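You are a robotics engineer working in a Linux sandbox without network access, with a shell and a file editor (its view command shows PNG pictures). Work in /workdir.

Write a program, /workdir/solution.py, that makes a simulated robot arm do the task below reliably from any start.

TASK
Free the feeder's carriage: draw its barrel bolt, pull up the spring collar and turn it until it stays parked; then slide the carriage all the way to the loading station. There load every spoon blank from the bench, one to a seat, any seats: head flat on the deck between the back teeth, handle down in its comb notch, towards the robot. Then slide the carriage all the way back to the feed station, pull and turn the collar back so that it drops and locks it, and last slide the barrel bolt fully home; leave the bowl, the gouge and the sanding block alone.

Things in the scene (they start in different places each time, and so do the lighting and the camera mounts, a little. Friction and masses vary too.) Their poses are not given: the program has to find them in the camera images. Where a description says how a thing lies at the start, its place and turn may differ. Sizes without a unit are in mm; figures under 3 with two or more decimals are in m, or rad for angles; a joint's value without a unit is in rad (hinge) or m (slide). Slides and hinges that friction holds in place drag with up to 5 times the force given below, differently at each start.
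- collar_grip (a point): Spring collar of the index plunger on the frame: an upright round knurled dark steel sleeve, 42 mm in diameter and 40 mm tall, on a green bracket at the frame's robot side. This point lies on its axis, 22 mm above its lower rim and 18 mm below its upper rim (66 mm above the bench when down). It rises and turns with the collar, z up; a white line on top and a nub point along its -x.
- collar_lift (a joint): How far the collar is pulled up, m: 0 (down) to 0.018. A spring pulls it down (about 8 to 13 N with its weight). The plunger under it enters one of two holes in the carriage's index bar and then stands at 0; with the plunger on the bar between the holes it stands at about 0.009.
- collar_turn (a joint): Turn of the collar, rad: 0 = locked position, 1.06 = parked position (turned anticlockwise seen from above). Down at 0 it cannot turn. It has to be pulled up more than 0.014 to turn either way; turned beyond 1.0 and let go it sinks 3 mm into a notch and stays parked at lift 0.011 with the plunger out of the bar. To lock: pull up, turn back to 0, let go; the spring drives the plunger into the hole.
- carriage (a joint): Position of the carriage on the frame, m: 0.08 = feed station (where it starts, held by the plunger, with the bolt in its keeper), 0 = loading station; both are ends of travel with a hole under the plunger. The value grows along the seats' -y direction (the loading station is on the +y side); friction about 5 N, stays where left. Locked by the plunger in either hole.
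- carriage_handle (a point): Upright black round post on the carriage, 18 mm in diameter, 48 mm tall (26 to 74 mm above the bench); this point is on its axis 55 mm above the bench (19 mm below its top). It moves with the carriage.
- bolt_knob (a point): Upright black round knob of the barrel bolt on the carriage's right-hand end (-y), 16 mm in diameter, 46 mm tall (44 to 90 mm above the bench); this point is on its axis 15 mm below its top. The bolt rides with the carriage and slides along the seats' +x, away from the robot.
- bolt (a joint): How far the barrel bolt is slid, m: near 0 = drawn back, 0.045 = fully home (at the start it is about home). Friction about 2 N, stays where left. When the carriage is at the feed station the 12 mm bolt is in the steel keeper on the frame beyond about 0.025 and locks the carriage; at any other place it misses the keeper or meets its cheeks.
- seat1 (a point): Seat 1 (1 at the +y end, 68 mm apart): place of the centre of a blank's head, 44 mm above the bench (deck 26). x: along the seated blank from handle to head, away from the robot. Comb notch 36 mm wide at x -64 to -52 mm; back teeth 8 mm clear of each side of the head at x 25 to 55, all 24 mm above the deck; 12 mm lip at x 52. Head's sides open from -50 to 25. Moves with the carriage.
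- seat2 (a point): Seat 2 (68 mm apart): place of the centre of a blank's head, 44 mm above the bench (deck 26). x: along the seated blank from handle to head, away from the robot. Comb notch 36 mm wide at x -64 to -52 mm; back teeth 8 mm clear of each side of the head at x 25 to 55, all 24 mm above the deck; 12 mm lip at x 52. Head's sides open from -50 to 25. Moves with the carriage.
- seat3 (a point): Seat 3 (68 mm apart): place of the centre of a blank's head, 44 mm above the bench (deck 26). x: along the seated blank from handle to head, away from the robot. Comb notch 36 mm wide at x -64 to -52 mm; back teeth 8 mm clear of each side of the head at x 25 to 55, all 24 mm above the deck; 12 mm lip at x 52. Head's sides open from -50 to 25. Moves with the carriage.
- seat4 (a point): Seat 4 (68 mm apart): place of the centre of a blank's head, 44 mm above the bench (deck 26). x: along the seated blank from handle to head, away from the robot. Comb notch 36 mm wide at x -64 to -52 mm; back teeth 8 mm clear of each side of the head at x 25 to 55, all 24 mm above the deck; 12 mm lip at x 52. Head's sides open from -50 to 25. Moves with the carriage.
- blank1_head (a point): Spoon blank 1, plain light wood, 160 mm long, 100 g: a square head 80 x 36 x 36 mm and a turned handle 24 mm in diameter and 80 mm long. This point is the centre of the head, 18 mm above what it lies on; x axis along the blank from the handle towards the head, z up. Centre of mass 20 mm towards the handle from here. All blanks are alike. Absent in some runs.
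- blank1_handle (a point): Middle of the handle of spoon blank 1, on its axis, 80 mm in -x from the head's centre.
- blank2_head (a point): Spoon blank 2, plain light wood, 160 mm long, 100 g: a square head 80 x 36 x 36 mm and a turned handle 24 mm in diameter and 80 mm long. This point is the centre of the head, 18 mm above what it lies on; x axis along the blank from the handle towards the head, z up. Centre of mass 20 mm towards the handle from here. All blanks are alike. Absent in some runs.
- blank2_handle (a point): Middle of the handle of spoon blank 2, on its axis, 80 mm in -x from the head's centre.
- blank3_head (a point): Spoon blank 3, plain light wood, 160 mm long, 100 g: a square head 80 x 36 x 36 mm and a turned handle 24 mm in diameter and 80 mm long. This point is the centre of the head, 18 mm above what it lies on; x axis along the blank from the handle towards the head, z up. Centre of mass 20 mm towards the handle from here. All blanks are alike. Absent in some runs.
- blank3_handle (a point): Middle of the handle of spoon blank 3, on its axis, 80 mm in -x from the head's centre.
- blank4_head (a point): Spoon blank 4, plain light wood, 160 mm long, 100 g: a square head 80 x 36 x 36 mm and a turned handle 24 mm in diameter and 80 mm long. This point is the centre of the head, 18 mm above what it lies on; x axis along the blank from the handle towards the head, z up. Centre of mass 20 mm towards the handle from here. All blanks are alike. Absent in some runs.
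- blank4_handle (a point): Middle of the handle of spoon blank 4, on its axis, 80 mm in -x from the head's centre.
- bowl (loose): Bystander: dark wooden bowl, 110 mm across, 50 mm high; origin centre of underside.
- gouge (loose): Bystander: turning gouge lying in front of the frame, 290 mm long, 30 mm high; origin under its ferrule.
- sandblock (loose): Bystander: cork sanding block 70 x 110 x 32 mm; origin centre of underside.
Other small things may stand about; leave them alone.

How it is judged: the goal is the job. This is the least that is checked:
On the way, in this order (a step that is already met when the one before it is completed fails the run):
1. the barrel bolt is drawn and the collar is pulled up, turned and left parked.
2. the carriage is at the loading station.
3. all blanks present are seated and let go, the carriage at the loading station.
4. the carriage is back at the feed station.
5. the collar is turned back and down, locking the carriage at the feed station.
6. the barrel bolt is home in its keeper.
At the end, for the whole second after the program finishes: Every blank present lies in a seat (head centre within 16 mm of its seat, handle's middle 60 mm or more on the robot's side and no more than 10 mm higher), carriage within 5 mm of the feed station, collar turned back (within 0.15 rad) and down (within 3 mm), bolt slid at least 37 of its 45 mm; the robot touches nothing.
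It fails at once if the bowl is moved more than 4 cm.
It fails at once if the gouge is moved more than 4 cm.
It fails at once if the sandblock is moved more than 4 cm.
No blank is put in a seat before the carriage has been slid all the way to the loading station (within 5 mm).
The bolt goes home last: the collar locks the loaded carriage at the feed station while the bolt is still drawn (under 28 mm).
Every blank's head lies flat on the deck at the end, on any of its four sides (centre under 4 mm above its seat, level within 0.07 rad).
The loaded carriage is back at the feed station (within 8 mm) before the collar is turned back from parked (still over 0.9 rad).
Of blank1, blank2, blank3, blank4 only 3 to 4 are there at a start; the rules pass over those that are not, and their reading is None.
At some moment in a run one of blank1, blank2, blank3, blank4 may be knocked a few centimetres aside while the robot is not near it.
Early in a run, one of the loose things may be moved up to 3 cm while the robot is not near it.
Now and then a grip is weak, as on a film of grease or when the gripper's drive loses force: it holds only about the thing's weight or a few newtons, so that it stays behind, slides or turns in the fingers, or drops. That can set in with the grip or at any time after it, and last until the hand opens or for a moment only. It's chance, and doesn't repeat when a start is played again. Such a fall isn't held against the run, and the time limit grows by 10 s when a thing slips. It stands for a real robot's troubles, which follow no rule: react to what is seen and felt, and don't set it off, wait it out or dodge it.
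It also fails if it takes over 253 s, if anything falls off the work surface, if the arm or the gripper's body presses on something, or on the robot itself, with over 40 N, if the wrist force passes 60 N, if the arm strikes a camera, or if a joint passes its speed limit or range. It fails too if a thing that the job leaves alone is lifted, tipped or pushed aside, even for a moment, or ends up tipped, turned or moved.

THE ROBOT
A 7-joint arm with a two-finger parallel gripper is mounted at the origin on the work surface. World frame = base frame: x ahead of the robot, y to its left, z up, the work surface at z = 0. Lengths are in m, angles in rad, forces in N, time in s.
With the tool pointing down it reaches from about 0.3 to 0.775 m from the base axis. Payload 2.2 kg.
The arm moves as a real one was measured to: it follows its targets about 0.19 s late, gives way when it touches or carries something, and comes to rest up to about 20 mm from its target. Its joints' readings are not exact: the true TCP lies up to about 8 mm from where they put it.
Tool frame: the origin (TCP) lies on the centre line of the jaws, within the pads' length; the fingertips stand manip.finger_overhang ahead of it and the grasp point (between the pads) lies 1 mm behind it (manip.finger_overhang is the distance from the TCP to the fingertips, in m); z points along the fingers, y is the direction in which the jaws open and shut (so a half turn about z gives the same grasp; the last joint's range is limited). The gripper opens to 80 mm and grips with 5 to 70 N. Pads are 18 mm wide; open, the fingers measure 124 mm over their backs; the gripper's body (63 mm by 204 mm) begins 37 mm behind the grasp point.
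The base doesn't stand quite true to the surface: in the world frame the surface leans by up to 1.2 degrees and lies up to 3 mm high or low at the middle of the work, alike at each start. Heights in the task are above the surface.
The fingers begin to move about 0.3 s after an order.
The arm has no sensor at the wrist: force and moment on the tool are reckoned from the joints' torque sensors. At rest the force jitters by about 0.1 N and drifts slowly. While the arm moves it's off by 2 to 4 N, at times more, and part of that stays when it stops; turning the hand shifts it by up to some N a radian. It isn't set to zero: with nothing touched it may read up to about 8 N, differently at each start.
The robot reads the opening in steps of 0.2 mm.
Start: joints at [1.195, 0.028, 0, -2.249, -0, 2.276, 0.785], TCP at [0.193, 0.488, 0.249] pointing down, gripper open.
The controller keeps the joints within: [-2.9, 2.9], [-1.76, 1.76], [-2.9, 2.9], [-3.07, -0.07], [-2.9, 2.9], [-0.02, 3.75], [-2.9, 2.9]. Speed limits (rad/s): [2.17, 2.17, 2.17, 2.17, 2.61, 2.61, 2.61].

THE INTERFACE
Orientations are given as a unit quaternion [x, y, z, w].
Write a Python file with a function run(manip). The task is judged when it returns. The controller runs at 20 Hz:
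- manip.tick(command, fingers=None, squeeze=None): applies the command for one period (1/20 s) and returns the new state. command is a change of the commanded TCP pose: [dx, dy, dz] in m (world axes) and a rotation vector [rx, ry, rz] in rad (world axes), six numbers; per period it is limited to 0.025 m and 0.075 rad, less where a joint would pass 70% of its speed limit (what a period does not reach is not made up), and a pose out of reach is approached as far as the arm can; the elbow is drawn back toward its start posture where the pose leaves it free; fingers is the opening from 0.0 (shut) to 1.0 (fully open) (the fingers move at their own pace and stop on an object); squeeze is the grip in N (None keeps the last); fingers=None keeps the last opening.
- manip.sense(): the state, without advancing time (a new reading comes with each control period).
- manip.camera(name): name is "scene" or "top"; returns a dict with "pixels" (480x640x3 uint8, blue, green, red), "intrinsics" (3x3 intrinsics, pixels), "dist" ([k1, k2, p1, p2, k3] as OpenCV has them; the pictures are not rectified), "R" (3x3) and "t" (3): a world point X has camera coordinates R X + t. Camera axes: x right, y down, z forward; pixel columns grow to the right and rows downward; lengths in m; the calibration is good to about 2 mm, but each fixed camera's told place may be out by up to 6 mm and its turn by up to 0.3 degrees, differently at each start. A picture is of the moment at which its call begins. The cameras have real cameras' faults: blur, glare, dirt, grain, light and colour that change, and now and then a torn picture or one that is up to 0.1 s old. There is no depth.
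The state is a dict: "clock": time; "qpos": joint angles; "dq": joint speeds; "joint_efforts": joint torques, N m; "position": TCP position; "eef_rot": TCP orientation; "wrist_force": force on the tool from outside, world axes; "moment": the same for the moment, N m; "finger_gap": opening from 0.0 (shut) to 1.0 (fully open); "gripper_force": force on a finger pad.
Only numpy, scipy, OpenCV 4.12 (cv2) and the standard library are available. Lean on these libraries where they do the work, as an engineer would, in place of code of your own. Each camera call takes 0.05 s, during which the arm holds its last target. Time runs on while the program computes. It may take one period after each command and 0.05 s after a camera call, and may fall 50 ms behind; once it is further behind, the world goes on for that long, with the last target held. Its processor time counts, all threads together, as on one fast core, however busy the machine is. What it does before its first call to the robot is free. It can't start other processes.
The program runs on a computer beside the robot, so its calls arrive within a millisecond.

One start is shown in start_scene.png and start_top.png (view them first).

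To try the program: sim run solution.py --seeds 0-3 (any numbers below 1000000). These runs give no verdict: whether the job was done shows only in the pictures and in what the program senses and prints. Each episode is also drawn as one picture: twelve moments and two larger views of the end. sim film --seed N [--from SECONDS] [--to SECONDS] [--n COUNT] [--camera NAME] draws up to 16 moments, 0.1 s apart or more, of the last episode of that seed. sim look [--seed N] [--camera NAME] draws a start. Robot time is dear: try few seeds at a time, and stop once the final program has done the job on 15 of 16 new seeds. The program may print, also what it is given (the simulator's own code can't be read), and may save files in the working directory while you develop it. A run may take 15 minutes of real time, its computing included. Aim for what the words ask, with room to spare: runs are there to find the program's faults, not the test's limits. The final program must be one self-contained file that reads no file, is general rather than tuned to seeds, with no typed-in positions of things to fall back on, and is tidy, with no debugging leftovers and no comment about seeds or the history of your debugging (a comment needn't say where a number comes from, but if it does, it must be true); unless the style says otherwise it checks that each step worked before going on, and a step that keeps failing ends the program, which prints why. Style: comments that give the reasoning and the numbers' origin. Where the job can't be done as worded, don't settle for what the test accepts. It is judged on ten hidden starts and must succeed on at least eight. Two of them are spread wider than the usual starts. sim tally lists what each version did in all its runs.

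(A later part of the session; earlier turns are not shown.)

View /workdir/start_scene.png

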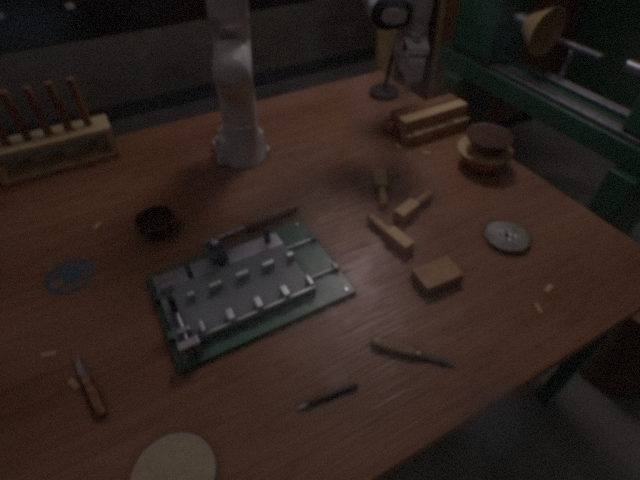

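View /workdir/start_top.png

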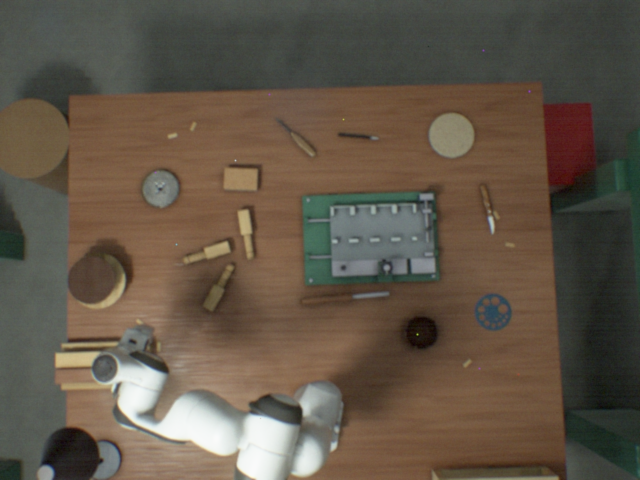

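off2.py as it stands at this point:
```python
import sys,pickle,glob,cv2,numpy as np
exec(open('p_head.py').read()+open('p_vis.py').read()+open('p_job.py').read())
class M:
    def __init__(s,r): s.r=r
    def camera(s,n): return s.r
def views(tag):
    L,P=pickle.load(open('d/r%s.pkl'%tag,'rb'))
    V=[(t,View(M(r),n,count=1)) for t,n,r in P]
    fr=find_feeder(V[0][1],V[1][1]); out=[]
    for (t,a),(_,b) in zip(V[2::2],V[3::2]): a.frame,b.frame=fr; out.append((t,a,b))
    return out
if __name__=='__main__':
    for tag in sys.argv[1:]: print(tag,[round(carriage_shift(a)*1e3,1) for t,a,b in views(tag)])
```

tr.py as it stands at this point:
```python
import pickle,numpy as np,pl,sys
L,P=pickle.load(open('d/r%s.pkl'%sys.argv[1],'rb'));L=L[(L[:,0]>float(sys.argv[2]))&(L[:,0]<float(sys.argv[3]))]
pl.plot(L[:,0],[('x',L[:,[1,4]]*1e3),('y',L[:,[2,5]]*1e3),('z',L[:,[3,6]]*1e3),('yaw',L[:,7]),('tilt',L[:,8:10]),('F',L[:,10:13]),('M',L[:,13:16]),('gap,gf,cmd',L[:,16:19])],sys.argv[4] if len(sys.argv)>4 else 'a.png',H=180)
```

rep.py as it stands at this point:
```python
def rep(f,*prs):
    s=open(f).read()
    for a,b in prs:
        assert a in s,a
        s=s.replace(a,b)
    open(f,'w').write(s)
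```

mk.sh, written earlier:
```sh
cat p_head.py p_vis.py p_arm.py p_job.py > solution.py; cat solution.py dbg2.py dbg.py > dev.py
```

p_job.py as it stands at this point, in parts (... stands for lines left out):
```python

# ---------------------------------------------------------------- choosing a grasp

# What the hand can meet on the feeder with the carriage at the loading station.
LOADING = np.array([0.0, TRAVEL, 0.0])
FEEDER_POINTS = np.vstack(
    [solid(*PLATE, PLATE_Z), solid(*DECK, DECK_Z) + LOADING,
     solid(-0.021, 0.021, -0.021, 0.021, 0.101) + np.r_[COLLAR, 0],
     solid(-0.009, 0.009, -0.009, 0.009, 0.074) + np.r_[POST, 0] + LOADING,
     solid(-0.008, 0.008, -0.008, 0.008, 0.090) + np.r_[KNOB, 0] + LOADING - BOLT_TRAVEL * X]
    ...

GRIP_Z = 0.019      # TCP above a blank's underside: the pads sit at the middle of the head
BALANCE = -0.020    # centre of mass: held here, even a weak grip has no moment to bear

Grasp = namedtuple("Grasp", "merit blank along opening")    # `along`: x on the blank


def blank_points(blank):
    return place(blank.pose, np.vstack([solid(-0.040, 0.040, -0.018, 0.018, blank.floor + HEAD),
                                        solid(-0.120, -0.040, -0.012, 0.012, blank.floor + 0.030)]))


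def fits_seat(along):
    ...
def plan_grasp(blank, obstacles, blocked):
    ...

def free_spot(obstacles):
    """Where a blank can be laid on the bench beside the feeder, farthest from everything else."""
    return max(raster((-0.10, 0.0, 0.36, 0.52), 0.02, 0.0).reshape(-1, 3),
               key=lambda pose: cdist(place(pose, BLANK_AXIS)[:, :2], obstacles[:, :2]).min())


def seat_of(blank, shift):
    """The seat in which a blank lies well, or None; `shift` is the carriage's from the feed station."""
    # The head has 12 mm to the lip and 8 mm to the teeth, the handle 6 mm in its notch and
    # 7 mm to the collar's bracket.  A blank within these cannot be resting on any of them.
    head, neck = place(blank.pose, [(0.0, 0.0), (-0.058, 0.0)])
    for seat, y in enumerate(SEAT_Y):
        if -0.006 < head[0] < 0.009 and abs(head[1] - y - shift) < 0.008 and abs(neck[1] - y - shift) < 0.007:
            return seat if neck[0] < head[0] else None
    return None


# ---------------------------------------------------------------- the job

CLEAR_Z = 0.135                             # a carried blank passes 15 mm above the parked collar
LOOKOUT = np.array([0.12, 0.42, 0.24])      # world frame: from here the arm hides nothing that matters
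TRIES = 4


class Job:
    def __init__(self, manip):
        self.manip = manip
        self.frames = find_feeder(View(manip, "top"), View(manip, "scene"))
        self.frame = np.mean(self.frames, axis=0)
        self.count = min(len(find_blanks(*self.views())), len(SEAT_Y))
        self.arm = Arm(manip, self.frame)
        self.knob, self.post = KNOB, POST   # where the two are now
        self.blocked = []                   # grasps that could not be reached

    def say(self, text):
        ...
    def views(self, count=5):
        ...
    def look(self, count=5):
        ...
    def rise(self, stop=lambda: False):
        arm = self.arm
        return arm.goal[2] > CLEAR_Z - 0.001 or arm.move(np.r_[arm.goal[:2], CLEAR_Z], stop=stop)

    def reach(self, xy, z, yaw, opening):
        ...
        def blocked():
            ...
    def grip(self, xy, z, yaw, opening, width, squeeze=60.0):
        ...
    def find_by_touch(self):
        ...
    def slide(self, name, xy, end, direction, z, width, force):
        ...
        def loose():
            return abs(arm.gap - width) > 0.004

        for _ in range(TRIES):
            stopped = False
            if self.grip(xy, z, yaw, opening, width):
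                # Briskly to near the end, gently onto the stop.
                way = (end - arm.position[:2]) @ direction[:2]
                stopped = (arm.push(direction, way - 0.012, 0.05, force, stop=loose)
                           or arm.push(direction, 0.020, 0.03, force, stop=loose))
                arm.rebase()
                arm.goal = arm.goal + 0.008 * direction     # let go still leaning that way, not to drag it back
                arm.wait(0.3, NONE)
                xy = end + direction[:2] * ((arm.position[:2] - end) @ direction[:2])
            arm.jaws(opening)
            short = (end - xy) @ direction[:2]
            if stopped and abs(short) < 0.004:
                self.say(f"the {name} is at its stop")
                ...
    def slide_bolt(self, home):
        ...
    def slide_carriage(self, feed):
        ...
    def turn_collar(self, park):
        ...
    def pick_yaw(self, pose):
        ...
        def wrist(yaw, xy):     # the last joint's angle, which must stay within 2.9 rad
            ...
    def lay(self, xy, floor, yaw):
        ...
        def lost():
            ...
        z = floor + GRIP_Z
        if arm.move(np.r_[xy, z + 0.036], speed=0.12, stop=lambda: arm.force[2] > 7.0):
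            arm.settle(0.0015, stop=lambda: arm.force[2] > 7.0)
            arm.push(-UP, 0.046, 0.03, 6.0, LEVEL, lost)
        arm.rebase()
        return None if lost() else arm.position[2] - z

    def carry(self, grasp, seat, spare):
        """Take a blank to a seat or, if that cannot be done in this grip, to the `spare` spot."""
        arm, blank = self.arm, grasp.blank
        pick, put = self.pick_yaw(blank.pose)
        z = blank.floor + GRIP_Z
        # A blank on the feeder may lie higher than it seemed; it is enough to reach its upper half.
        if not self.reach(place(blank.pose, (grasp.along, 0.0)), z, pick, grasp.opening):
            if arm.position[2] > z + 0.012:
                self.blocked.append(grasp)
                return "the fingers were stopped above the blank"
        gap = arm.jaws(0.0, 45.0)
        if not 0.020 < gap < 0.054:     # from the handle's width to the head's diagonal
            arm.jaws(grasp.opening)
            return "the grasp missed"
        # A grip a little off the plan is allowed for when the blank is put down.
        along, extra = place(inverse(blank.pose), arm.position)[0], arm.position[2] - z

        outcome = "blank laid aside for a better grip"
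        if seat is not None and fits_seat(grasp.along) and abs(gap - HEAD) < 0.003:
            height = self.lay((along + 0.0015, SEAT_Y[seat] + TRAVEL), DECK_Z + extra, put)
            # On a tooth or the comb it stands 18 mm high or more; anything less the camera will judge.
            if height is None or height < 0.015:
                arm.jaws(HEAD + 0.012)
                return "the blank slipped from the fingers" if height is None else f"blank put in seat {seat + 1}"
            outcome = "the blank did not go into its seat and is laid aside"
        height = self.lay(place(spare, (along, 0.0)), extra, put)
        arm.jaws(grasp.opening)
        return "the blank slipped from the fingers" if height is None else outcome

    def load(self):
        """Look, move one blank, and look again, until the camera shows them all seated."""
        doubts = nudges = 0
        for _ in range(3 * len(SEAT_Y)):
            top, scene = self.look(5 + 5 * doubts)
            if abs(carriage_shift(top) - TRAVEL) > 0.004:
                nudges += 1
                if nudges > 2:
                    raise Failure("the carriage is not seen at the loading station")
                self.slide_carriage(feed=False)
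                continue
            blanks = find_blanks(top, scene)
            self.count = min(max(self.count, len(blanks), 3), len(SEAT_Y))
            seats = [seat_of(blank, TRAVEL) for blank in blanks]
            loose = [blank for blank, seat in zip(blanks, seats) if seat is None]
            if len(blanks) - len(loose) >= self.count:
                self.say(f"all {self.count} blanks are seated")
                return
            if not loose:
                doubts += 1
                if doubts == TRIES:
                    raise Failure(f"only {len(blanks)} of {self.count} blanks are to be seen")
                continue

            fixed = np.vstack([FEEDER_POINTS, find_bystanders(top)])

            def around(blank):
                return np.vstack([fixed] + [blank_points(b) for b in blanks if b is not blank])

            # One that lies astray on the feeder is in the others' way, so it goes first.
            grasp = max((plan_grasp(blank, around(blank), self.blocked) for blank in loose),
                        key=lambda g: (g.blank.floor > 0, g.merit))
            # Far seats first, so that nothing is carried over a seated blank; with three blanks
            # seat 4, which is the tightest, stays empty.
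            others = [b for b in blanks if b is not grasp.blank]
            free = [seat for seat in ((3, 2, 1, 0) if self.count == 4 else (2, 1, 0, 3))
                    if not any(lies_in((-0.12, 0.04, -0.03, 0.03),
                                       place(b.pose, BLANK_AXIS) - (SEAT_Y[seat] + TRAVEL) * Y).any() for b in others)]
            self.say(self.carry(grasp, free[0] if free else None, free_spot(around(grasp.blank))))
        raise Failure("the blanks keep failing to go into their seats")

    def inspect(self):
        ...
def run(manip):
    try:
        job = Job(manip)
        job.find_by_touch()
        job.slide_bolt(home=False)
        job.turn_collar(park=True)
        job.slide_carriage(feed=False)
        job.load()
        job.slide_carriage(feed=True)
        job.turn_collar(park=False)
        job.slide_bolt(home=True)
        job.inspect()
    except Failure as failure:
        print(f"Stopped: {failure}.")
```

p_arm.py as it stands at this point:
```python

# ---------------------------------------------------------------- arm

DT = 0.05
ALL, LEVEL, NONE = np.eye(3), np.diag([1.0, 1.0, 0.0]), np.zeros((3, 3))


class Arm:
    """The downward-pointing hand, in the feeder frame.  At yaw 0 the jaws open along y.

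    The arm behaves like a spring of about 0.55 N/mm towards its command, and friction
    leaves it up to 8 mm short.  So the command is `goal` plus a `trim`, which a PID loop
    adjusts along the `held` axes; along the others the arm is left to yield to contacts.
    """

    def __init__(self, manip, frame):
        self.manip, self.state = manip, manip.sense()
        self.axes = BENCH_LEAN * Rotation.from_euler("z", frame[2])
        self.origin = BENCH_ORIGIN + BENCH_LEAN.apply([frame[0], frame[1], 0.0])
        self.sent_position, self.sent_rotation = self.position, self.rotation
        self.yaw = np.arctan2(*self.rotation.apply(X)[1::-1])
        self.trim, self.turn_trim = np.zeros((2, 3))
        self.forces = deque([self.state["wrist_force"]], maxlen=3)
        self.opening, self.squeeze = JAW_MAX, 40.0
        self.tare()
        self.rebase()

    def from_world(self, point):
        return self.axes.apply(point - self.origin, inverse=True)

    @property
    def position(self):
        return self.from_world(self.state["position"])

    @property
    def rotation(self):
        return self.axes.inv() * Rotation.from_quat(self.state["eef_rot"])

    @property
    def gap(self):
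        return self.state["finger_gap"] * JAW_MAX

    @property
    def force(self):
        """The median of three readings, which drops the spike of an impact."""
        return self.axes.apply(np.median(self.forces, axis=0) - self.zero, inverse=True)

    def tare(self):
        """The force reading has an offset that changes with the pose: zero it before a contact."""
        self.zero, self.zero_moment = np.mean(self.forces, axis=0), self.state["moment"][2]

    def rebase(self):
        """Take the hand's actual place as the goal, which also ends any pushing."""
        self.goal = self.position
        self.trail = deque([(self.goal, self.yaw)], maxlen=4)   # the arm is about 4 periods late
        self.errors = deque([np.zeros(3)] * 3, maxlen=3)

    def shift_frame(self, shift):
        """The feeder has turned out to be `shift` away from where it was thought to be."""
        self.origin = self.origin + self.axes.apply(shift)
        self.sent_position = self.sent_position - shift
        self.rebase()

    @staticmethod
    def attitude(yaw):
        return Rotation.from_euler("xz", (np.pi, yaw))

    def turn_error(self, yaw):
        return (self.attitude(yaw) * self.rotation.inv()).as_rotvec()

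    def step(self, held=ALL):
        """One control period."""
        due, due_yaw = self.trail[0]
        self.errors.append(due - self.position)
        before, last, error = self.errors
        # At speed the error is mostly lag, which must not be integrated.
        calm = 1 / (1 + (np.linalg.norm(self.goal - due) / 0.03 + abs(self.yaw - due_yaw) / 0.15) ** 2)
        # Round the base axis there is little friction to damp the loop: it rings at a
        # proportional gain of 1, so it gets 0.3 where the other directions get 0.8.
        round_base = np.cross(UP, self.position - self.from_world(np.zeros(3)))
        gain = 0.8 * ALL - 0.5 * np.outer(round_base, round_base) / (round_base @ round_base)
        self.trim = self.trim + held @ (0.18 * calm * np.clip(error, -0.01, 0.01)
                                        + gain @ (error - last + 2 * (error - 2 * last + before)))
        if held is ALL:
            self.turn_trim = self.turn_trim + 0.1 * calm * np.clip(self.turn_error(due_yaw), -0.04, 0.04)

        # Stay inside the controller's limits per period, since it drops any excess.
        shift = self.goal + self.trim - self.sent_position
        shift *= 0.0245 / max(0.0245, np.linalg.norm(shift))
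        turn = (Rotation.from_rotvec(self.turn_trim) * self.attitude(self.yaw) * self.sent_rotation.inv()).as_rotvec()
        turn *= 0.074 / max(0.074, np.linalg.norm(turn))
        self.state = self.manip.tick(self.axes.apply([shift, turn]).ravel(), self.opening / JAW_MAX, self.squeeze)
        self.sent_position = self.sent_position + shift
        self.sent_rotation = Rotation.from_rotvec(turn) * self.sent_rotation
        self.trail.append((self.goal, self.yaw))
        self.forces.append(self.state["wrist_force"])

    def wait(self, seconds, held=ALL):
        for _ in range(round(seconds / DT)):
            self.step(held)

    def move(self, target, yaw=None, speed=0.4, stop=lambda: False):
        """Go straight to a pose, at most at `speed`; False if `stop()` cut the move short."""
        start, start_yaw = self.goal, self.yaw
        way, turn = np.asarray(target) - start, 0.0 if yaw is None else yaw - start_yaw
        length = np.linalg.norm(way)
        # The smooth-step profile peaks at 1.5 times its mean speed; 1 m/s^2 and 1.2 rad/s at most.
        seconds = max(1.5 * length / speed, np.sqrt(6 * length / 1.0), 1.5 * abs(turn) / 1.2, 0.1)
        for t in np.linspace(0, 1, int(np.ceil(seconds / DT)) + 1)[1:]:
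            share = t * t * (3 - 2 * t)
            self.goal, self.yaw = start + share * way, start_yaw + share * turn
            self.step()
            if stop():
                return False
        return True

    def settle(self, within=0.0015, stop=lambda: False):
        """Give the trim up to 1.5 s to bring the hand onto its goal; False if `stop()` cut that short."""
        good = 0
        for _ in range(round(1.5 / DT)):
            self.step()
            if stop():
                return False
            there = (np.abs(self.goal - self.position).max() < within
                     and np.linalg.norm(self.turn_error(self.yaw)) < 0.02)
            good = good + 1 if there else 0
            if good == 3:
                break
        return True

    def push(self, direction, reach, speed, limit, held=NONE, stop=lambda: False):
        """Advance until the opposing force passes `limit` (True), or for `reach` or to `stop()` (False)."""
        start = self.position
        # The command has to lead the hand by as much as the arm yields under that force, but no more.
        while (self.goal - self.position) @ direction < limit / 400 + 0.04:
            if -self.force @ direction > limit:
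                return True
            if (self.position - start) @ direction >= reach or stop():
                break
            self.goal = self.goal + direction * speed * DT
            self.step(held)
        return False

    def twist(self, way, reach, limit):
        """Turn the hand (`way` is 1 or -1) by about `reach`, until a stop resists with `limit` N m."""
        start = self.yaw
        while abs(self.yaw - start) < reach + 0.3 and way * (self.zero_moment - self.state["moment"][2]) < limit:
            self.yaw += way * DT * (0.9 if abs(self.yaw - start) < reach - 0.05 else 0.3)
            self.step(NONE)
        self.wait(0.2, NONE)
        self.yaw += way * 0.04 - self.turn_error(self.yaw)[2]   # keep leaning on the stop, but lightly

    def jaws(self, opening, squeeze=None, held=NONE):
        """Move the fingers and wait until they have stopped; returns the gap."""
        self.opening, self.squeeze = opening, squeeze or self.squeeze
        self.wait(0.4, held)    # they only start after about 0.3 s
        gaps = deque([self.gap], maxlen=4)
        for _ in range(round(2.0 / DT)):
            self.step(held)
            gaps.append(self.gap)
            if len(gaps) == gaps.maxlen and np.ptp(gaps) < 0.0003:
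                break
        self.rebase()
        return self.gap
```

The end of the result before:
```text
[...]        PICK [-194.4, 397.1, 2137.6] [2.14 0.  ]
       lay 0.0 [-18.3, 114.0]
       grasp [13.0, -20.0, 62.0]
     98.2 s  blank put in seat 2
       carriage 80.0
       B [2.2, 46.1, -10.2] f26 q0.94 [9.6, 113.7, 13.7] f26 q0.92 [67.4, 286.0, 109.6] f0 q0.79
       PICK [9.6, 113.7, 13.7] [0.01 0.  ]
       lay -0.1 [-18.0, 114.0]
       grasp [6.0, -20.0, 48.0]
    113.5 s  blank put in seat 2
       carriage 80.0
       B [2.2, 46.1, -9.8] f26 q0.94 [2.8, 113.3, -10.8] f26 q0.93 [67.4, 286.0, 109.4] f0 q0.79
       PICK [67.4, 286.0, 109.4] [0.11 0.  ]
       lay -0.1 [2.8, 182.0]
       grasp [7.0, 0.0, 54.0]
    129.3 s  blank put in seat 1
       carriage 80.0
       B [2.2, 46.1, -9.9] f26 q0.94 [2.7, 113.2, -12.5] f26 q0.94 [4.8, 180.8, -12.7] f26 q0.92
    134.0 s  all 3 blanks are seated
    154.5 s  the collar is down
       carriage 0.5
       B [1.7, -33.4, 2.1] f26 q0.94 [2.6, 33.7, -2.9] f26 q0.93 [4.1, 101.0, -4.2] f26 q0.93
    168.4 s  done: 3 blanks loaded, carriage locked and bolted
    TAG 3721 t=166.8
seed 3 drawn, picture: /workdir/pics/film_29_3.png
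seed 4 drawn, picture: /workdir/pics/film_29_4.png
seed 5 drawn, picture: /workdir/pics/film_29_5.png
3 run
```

```bash
cd /workdir; cat > reg.py <<'E'
import numpy as np
# x,y,heading,e
D=np.array([(-172,364,3.14,2.2),(-268,576,-3.05,5.3),(-225,682,2.42,9.2),(15,533,-.04,1),(-164,449,-2.42,.6),(-119,672,.57,5),(-46,379,-3.07,3.1),(-245,377,2.55,7.2),
(85,309,-1.36,1.2),(-104,484,-2.85,1),(-79,326,-.46,.4),(-165,660,-.53,-1.7),(-291,722,-2.63,1.5),(-133,497,.51,3.7),(-43,553,-.51,-.1),(-78,399,-2.43,.8),
(10,544,2.13,12.2),(-67,716,2,10.8),(-31,414,.16,3.5),(-27,392,3.06,8),(-194,397,2.14,8.1),(67,286,.11,3.3)])
x,y,h,e=D.T;c,s=np.cos(h),np.sin(h);u=(y-80)/400;v=x/200
for n,A in(('const',[1+0*h,c,s]),('y',[1+0*h,c*u,s*u]),('xy',[1+0*h,c*u,s*u,c*v,s*v])):
    A=np.array(A).T;w=np.linalg.lstsq(A,e,rcond=None)[0];print(n,w.round(2),(e-A@w).std().round(2),(e-A@w).round(0))
E
python3 reg.py; cat > off5.py <<'E'
from off2 import *
A={0:[],1:[]}
for tag in ('6377','9220','564','3721'):
    for t,a,b in views(tag)[1::2]:
        for x in find_blanks(a,b):
            G=raster((-.15,.075,-.04,.04),.0002,x.floor+.03); u=a.pixels(place(x.pose,G)).astype('f4')
            I=cv2.remap(a.lens['pixels'],u[...,0],u[...,1],cv2.INTER_CUBIC).astype('f4'); A[int(x.floor>0)].append(I/I.mean()*120)
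o=[]
for k in A:
    I=np.clip(np.mean(A[k],0),0,255).astype('u1')
    p=I[170:230].mean(0); 
    for xx in(-120,-40,40): cv2.line(I,((xx+150)*5,0),((xx+150)*5,399),(0,0,255))
    P=np.full((260,I.shape[1],3),255,'u1')
    for j,c in enumerate([(255,0,0),(0,160,0),(0,0,255)]): cv2.polylines(P,[np.c_[np.arange(len(p)),259-p[:,j]].astype('i4')],False,c)
    for xx in(-120,-40,40): cv2.line(P,((xx+150)*5,0),((xx+150)*5,399),(0,0,0))
    o+=[I,P]
cv2.imwrite('a.png',np.vstack(o))
E
python3 off5.py; python3 tr.py 3721 50 64 b.png
```

View /workdir/a.png

View /workdir/b.png

```text
const [ 3.62 -1.33  5.79] 1.57 [-3.  1.  1. -1. -0. -1. -1. -1.  4. -2.  1. -1. -0. -2.  0. -0.  3.  1.
  0.  3. -1.  0.]
y [ 3.37 -1.39  5.23] 1.33 [-2.  1. -1. -1. -1. -1. -1.  1.  1. -2. -1.  1.  0. -1.  1. -1.  3. -1.
  1.  3.  1.  0.]
xy [ 3.47 -1.66  5.08 -0.49 -0.2 ] 1.32 [-2.  1. -1. -0. -1. -1. -1.  1.  1. -2. -1.  0.  0. -1.  1. -1.  3. -1.
  1.  3.  1.  1.]
```

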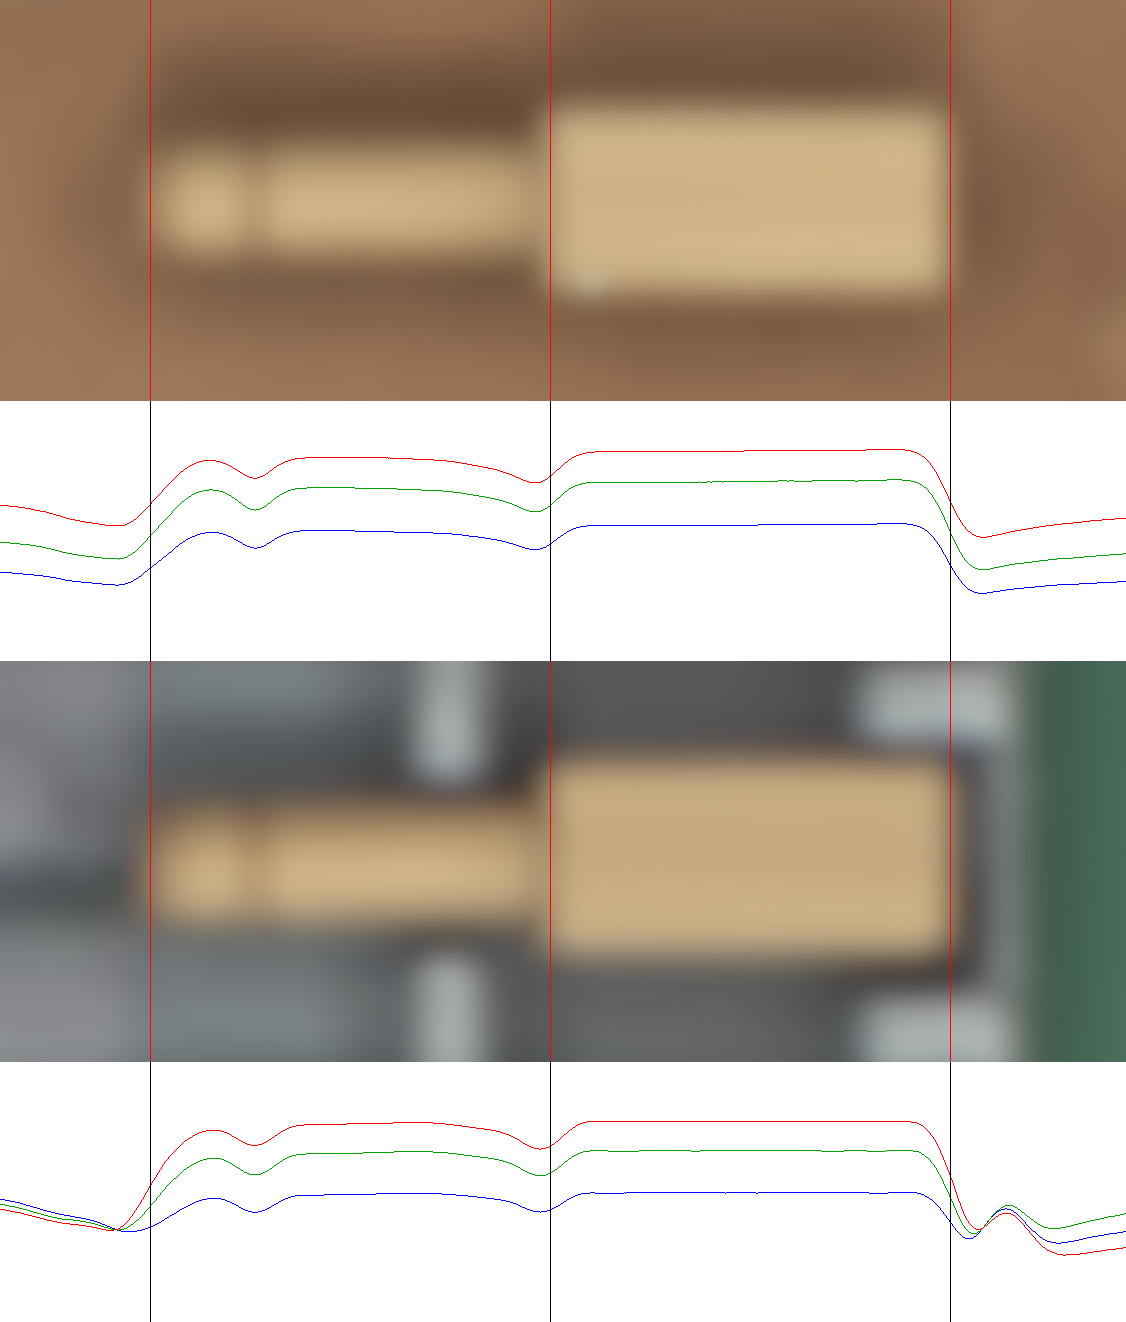

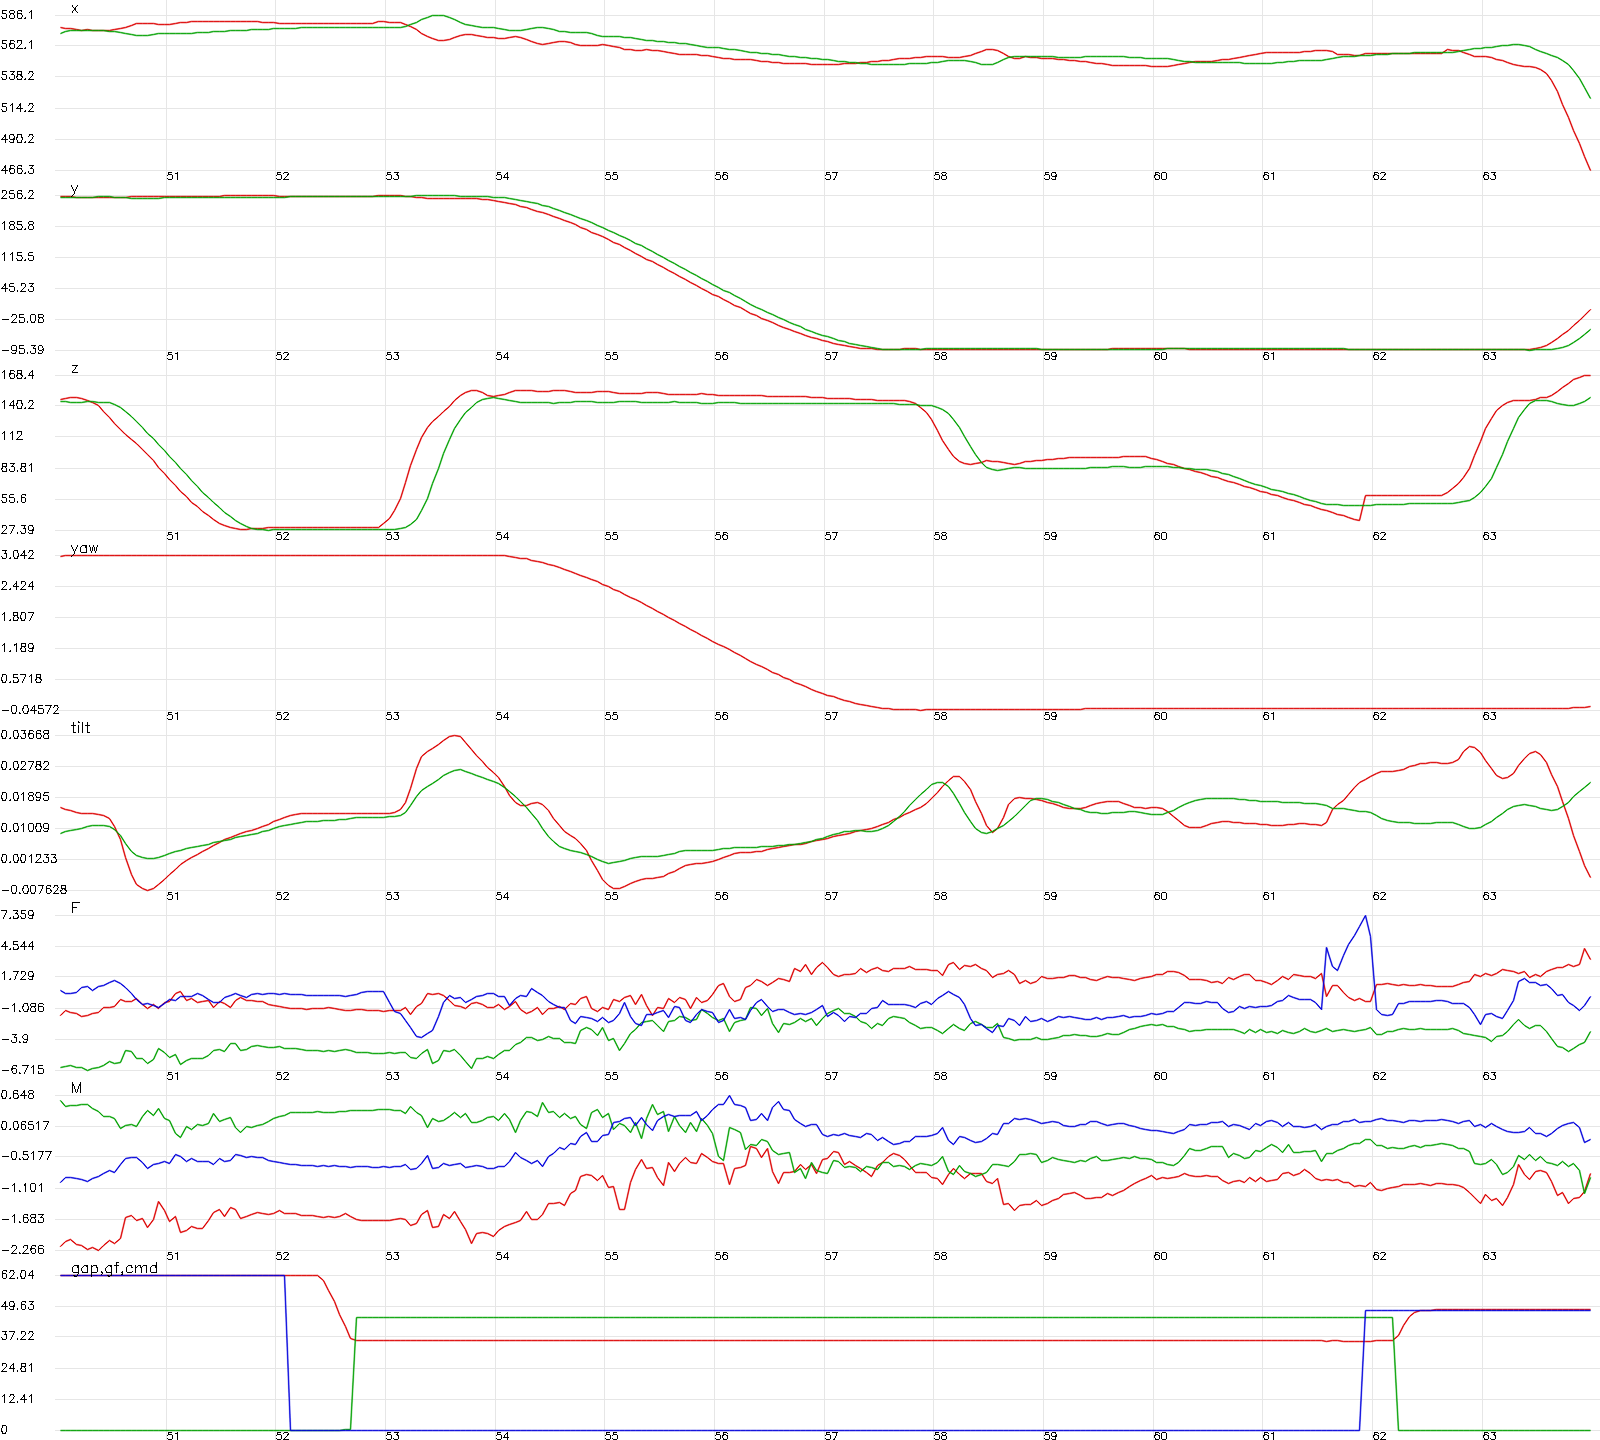

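```bash
cd /workdir; python3 - <<'E'
from rep import rep
s=open('p_job.py').read(); i=s.index('# What the hand can meet'); j=s.index('GRIP_Z = ')
s=s[:i]+s[j:]
i=s.index('    def load(self'); j=s.index('def run(')
s=s[:i]+'''    def load(self, shift):
        """Look, move one blank, and look again, until the camera shows them all seated.

        `shift` is the carriage's distance from the feed station.  The hand ends up clear of everything.
        """
        doubts = nudges = 0
        for _ in range(3 * len(SEAT_Y)):
            top, scene = self.look(5 + 5 * doubts)
            if abs(carriage_shift(top) - shift) > 0.004:
                nudges += 1
                if not shift or nudges > 2:
                    raise Failure("the carriage is not seen at its station")
                self.slide_carriage(feed=False)
                continue
            blanks = find_blanks(top, scene)
            self.count = min(max(self.count, len(blanks)), len(SEAT_Y))
            loose = [blank for blank in blanks if not is_seated(blank, shift)]
            if len(blanks) - len(loose) >= self.count:
                self.say(f"all {self.count} blanks lie in seats")
                return
            if loose:
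                self.say(self.seat_one(loose, blanks, shift, find_bystanders(top)))
            else:
                doubts += 1
                if doubts == TRIES:
                    raise Failure(f"only {len(blanks)} of {self.count} blanks are to be seen")
        raise Failure("the blanks keep failing to go into their seats")

    def seat_one(self, loose, blanks, shift, bystanders):
        """Choose the loose blank that is easiest to get at and a seat for it, and take it there."""
        fixed = np.vstack([feeder_points(shift, self.knob[0]), bystanders])

        def around(blank):
            return np.vstack([fixed] + [blank_points(b) for b in blanks if b is not blank])

        # One that lies astray on the feeder is in the others' way, so it goes first.
        grasp = max((plan_grasp(blank, around(blank), self.blocked) for blank in loose),
                    key=lambda g: (g.blank.floor > 0, g.merit))
        # Far seats first, so that nothing is carried over a seated blank; with three blanks
        # seat 4, beside the collar and the bolt, stays empty.
        taken = [place(b.pose, BLANK_AXIS) for b in blanks if b is not grasp.blank]
        free = (SEAT_Y[seat] + shift for seat in ((3, 2, 1, 0) if self.count == 4 else (2, 1, 0, 3)))
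        seat_y = next((y for y in free if not lies_in((-0.12, 0.04, y - 0.03, y + 0.03),
                                                      np.reshape(taken, (-1, 3))).any()), None)
        return self.carry(grasp, seat_y, free_spot(around(grasp.blank)))


'''+s[j:]
i=s.index('def seat_of'); j=s.index('# ---------------------------------------------------------------- the job')
s=s[:i]+'''def is_seated(blank, shift):
    """Whether a blank lies well in a seat; `shift` is the carriage's distance from the feed station."""
    # The head has 12 mm to the lip and the comb and 8 mm to the teeth, the handle 6 mm in its
    # notch: within these it cannot be resting on any of them.  While the carriage has yet to
    # move, the handle must also pass the collar's bracket, 7 mm away, and a margin is kept.
    least, most = (-0.006, 0.009) if shift else (-0.011, 0.011)
    head, neck = place(blank.pose, [(0.0, 0.0), (-0.058, 0.0)]) - (0.0, shift)
    return (least < head[0] < most and neck[0] < head[0]
            and any(abs(head[1] - y) < 0.009 and abs(neck[1] - y) < 0.0075 for y in SEAT_Y))


def aim(xy):
    """Where the arm must think it is to be at `xy` in the picture, given that they agree at the collar."""
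    # The joint readings stretch the bench by 1 % in y and run 2 mm short in x; fitted to
    # where 22 blanks ended up in their seats (1.3 mm rms is left).
    return np.array([xy[0] - 0.002, xy[1] + 0.010 * (xy[1] - COLLAR[1])])


'''+s[j:]
s=s.replace("def blank_points(",'''def feeder_points(shift, knob_x):
    """What the hand can meet on the feeder, with the carriage `shift` from the feed station."""
    def upright(xy, width, z):
        return solid(-width / 2, width / 2, -width / 2, width / 2, z) + np.r_[xy, 0.0]

    carriage = [solid(*DECK, DECK_Z), upright(POST, POST_WIDTH, 0.074), upright((knob_x, KNOB[1]), KNOB_WIDTH, 0.090)]
    for y in np.arange(-2, 3) * 0.068:
        carriage += [solid(0.025, 0.055, y - 0.008, y + 0.008, TEETH_Z),
                     solid(-0.064, -0.052, y - 0.016, y + 0.016, TEETH_Z)]
    return np.vstack([solid(*PLATE, PLATE_Z), upright(COLLAR, COLLAR_WIDTH, 0.101), np.vstack(carriage) + shift * Y])


def blank_points(''')
open('p_job.py','w').write(s)
rep('p_job.py',("job.load()","job.load(TRAVEL)"),("        job.inspect()\n","        job.load(0.0)   # a last look, which also puts back a blank that has been knocked since\n        job.say(\"done\")\n"),
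("self.count = min(len(find_blanks(*self.views())), len(SEAT_Y))","self.count = int(np.clip(len(find_blanks(*self.views())), 3, 4))"),
("def carry(self, grasp, seat, spare)","def carry(self, grasp, seat_y, spare)"),("Take a blank to a seat or","Take a blank to the seat at `seat_y` or"),
("self.reach(place(blank.pose, (grasp.along, 0.0)), z, pick, grasp.opening):","self.reach(spot, z, pick, grasp.opening):"),
("        z = blank.floor + GRIP_Z\n        # A blank on","        spot, z = aim(place(blank.pose, (grasp.along, 0.0))), blank.floor + GRIP_Z\n        # A blank on"),
("        along, extra = place(inverse(blank.pose), arm.position)[0], arm.position[2] - z\n","        along = grasp.along + place((0, 0, -blank.pose[2]), arm.position[:2] - spot)[0]\n        extra = arm.position[2] - z\n"),
("if seat is not None","if seat_y is not None"),("self.lay((along + 0.0015, SEAT_Y[seat] + TRAVEL),","self.lay(aim((along, seat_y)),"),
('f"blank put in seat {seat + 1}"','"blank put in a seat"'),("self.lay(place(spare, (along, 0.0)),","self.lay(aim(place(spare, (along, 0.0))),"),
("        return arm.goal[2] > CLEAR_Z - 0.001 or arm.move(np.r_[arm.goal[:2], CLEAR_Z], stop=stop)","        # Slowly, since a brisk lift swings the hand 10 mm sideways.\n        return arm.goal[2] > CLEAR_Z - 0.001 or arm.move(np.r_[arm.goal[:2], CLEAR_Z], speed=0.12, stop=stop)"))
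s=open('p_arm.py').read(); i=s.index('    def settle'); j=s.index('    def push')
s=s[:i]+'''    def settle(self, within, stop=lambda: False):
        """Wait for the trim to bring the hand onto its goal; False if `stop()` cut that short."""
        good = 0
        for period in range(round(4.0 / DT)):
            self.step()
            if stop():
                return False
            # Friction can keep it hunting round the goal, so after a second the demand is eased.
            ease = max(1.0, period * DT)
            there = (np.abs(self.goal - self.position).max() < within * ease
                     and np.linalg.norm(self.turn_error(self.yaw)) < 0.02 * ease)
            good = good + 1 if there else 0
            if good == 3:
                break
        return True

'''+s[j:]
open('p_arm.py','w').write(s)
open('dbg2.py','a').write('''_TR=[]
_w(Arm,'settle',lambda r,s,*a:_TR.append((np.abs(s.trim).max(),np.abs(s.turn_trim).max(),np.abs(s.goal-s.position).max())))
_w(Job,'load',lambda r,s,*a:print('   TRIM max',_r(np.max(_TR,0))))
''')
E
sh mk.sh; cat > go.sh <<'E'
sim run ${2:-dev.py} --seeds $1 > o_$1.txt; grep -v -e push -e twist -e "at its stop" -e "   shift" -e "   carriage" -e "put in a seat" o_$1.txt
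E
sh go.sh 6-9
```

```text
seed 6: ran (172.2 s, 9.9 s of it while the program computed)
  peaks (forces smoothed over 0.04 s; joint_speed as a share of its limit): {'wrist_N': 37.3, 'joint_speed': 0.7}
  printed:
       B [-53.1, 314.9, -1979.8] f0 q0.82 [-92.0, 456.8, -1397.8] f0 q0.79 [74.1, 564.9, 71.5] f0 q0.72
       FRAME [543.0, -253.0, -11.1] [-0.7, 0.6, -0.0]
     32.5 s  the collar is parked
       B [-41.4, 374.6, -1948.9] f0 q0.81 [73.9, 564.5, 52.6] f0 q0.79 [-92.0, 456.4, -1407.8] f0 q0.75
       PICK [73.9, 564.5, 52.6] [0.05 0.  ]
       lay 0.5 [-20.2, 46.8]
       grasp [13.0, -20.0, 62.0]
       B [9.5, 46.1, -0.3] f26 q0.89 [-41.3, 374.5, -1946.5] f0 q0.80 [-91.9, 456.7, -1406.8] f0 q0.74
       PICK [9.5, 46.1, -0.3] [-0.  0.]
       lay None [-20.1, 46.8]
       grasp [13.0, -20.0, 62.0]
     74.6 s  the blank slipped from the fingers
       B [10.4, 44.9, 1.0] f26 q0.88 [-41.2, 374.5, -1946.5] f0 q0.81 [-91.9, 456.4, -1407.6] f0 q0.74
       PICK [10.4, 44.9, 1.0] [0. 0.]
       lay -0.1 [-20.2, 46.8]
       grasp [13.0, -20.0, 62.0]
       B [1.7, 46.9, -13.1] f26 q0.88 [-41.3, 374.6, -1948.9] f0 q0.81 [-91.9, 456.6, -1405.8] f0 q0.74
       PICK [-91.9, 456.6, -1405.8] [-1.41  0.  ]
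       lay 0.7 [-22.2, 115.4]
       grasp [13.0, -20.0, 62.0]
       B [1.6, 47.1, -12.1] f26 q0.88 [0.8, 114.8, -2.8] f26 q0.87 [-41.2, 374.5, -1946.9] f0 q0.80
       PICK [-41.2, 374.5, -1946.9] [1.19 3.14]
       lay 0.4 [-23.2, 184.1]
       grasp [13.0, -20.0, 62.0]
       B [1.7, 46.9, -13.5] f26 q0.89 [-2.2, 183.0, -3.9] f26 q0.89 [0.8, 114.7, -3.4] f26 q0.87
    136.3 s  all 3 blanks lie in seats
       TRIM max [12.9, 46.8, 3.0]
    157.4 s  the collar is down
       B [2.5, -33.6, -5.9] f26 q0.90 [-2.9, 103.1, -3.4] f26 q0.88 [1.8, 34.4, -5.1] f26 q0.86
    170.7 s  all 3 blanks lie in seats
       TRIM max [12.9, 46.8, 3.0]
    170.7 s  done
    TAG 5642 t=169.4
seed 7: ran (163.95 s, 7.85 s of it while the program computed)
  peaks (forces smoothed over 0.04 s; joint_speed as a share of its limit): {'wrist_N': 35.27, 'joint_speed': 0.68}
  printed:
       B [-186.8, 457.7, 1249.7] f0 q0.82 [-266.6, 488.0, 1489.4] f0 q0.79 [-46.4, 310.7, 2864.4] f0 q0.78 [-2.7, 428.3, 2505.8] f0 q0.77
       FRAME [607.5, -139.9, -31.8] [-1.9, 2.7, -0.0]
     33.9 s  the collar is parked
       B [-46.0, 310.5, 2839.2] f0 q0.83 [-186.8, 457.7, 1248.5] f0 q0.83 [-266.6, 488.0, 1492.4] f0 q0.79 [-51.3, 399.4, 2325.2] f0 q0.78
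       PICK [-266.6, 488.0, 1492.4] [1.49 0.  ]
       lay 0.1 [-10.1, -21.9]
       grasp [11.9, -10.0, 62.0]
       B [2.6, -21.3, -14.3] f26 q0.93 [-46.0, 310.5, 2839.3] f0 q0.83 [-186.8, 457.7, 1249.3] f0 q0.83 [-51.4, 399.4, 2325.2] f0 q0.78
       PICK [-186.8, 457.7, 1249.3] [1.25 0.  ]
       lay 0.1 [-20.9, 46.8]
       grasp [13.0, -20.0, 62.0]
       B [2.4, 46.5, -6.9] f26 q0.93 [2.6, -21.3, -14.5] f26 q0.93 [-46.0, 310.6, 2839.2] f0 q0.83 [-51.3, 399.4, 2325.2] f0 q0.78
       PICK [-51.3, 399.4, 2325.2] [2.33 0.  ]
       lay 0.1 [-2.6, 115.4]
       grasp [11.0, 0.0, 62.0]
       B [2.5, 46.5, -6.8] f26 q0.93 [2.6, -21.3, -14.2] f26 q0.93 [0.1, 115.0, -25.8] f26 q0.92 [-45.9, 310.3, 2841.7] f0 q0.78
       PICK [-45.9, 310.3, 2841.7] [2.84 0.  ]
       lay 0.7 [-23.4, 184.1]
       grasp [13.0, -20.0, 62.0]
       B [2.4, 46.5, -7.0] f26 q0.93 [2.6, -21.3, -14.6] f26 q0.93 [0.1, 115.0, -26.0] f26 q0.92 [-0.6, 183.0, 10.4] f26 q0.92
    127.3 s  all 4 blanks lie in seats
       TRIM max [8.9, 47.1, 2.6]
    148.3 s  the collar is down
       B [2.0, -33.4, -4.0] f26 q0.94 [2.8, -101.2, -11.8] f26 q0.93 [-0.2, 35.1, -24.1] f26 q0.93 [-1.2, 102.9, 10.3] f26 q0.92
    162.6 s  all 4 blanks lie in seats
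       TRIM max [8.9, 47.1, 2.6]
    162.6 s  done
    TAG 6619 t=161.1
seed 8: ran (143.22 s, 7.87 s of it while the program computed)
  peaks (forces smoothed over 0.04 s; joint_speed as a share of its limit): {'wrist_N': 36.41, 'joint_speed': 0.61}
  printed:
       B [-148.3, 502.3, -2474.8] f0 q0.81 [-56.9, 307.4, -2540.1] f0 q0.81 [-246.9, 405.7, 1258.8] f0 q0.74
       FRAME [664.1, -156.9, 30.6] [2.4, 0.4, 0.0]
     32.8 s  the collar is parked
       B [-148.3, 502.3, -2475.6] f0 q0.81 [-52.8, 382.2, -2365.1] f0 q0.80 [-246.9, 405.8, 1258.6] f0 q0.75
       PICK [-148.3, 502.3, -2475.6] [0.67 3.14]
       lay 0.1 [-23.4, 46.8]
       grasp [13.0, -20.0, 62.0]
       B [-1.0, 45.2, 8.2] f26 q0.93 [-52.9, 382.2, -2365.8] f0 q0.80 [-246.9, 405.8, 1258.1] f0 q0.75
       PICK [-52.9, 382.2, -2365.8] [0.78 3.14]
       lay 0.3 [-23.8, 115.4]
       grasp [13.0, -20.0, 62.0]
       B [-0.9, 45.2, 6.9] f26 q0.93 [0.6, 113.6, 15.4] f26 q0.92 [-246.9, 405.8, 1258.5] f0 q0.75
       PICK [-246.9, 405.8, 1258.5] [1.26 0.  ]
       lay 0.0 [-21.3, 184.1]
       grasp [13.0, -20.0, 62.0]
       B [-1.0, 45.2, 6.4] f26 q0.93 [3.3, 181.6, 15.6] f26 q0.93 [0.6, 113.5, 13.9] f26 q0.92
    107.5 s  all 3 blanks lie in seats
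       TRIM max [10.1, 46.9, 2.8]
    128.3 s  the collar is down
       B [-1.0, -34.9, 7.7] f26 q0.93 [4.2, 101.6, 17.4] f26 q0.93 [0.6, 33.7, 21.5] f26 q0.92
    141.8 s  all 3 blanks lie in seats
       TRIM max [10.1, 46.9, 2.9]
    141.8 s  done
    TAG 8498 t=140.1
seed 9: ran (175.99 s, 9.34 s of it while the program computed)
  peaks (forces smoothed over 0.04 s; joint_speed as a share of its limit): {'wrist_N': 34.9, 'joint_speed': 0.68}
  printed:
       B [7.8, 469.0, -2227.2] f0 q0.76 [71.2, 419.6, 1419.5] f0 q0.74 [-199.3, 599.7, -2972.5] f0 q0.57 [-116.4, 512.5, 1961.2] f0 q0.52
       FRAME [587.6, -218.0, 34.5] [1.1, 6.7, -0.0]
     32.6 s  the collar is parked
       B [40.3, 442.8, 699.4] f0 q0.82 [1.4, 479.8, -2054.3] f0 q0.76 [-200.2, 599.5, -2974.0] f0 q0.57 [-116.3, 512.2, 1960.4] f0 q0.53
       PICK [-200.2, 599.5, -2974.0] [3.31 0.  ]
       lay 0.3 [-24.1, -21.9]
       grasp [13.0, -20.0, 62.0]
       B [-1.7, -22.1, -15.7] f26 q0.88 [40.4, 442.7, 699.0] f0 q0.81 [1.4, 479.9, -2053.9] f0 q0.76 [-116.2, 512.1, 1959.6] f0 q0.53
       PICK [-116.2, 512.1, 1959.6] [1.96 0.  ]
       lay 0.5 [-22.2, 46.8]
       grasp [13.0, -20.0, 62.0]
       B [-1.7, -22.1, -16.9] f26 q0.89 [0.9, 46.5, -3.8] f26 q0.88 [40.1, 442.5, 701.3] f0 q0.81 [1.3, 479.8, -2054.8] f0 q0.76
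       PICK [1.3, 479.8, -2054.8] [1.09 3.14]
       lay 4.8 [-33.3, 115.4]
       grasp [2.6, -30.0, 48.0]
       B [1.4, 46.4, -4.1] f26 q0.90 [-1.8, -22.1, -16.8] f26 q0.89 [0.6, 114.9, -1.9] f26 q0.87 [40.4, 443.0, 702.5] f0 q0.77 [9.9, -96.2, 36.9] f10 q0.40
       PICK [9.9, -96.2, 36.9] [0.04 0.  ]
       grasp [-7.9, -20.0, 48.0]
    116.1 s  the grasp missed
       B [0.8, 43.8, -1.3] f26 q0.90 [-1.7, -16.5, 15.0] f26 q0.88 [1.1, 112.2, -4.2] f26 q0.87 [40.5, 442.9, 701.2] f0 q0.77
       PICK [40.5, 442.9, 701.2] [0.7 0. ]
       lay 5.3 [-20.9, 184.1]
       grasp [13.0, -20.0, 62.0]
       B [1.1, 43.9, -2.6] f26 q0.90 [0.9, 112.2, -5.1] f26 q0.89 [-1.5, -16.7, 11.6] f26 q0.88 [1.1, 182.6, -7.1] f26 q0.88
    140.0 s  all 4 blanks lie in seats
       TRIM max [8.9, 46.8, 4.5]
    161.2 s  the collar is down
       B [0.2, -33.3, 4.0] f26 q0.90 [0.7, 34.9, -0.9] f26 q0.89 [-1.7, -94.1, 13.1] f26 q0.88 [1.9, 105.3, -2.6] f26 q0.88
    174.5 s  all 4 blanks lie in seats
       TRIM max [8.9, 46.8, 4.5]
    174.5 s  done
    TAG 5279 t=173.2
seed 6 drawn, picture: /workdir/pics/film_33_6.png
seed 7 drawn, picture: /workdir/pics/film_33_7.png
seed 8 drawn, picture: /workdir/pics/film_33_8.png
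seed 9 drawn, picture: /workdir/pics/film_33_9.png
4 run
```

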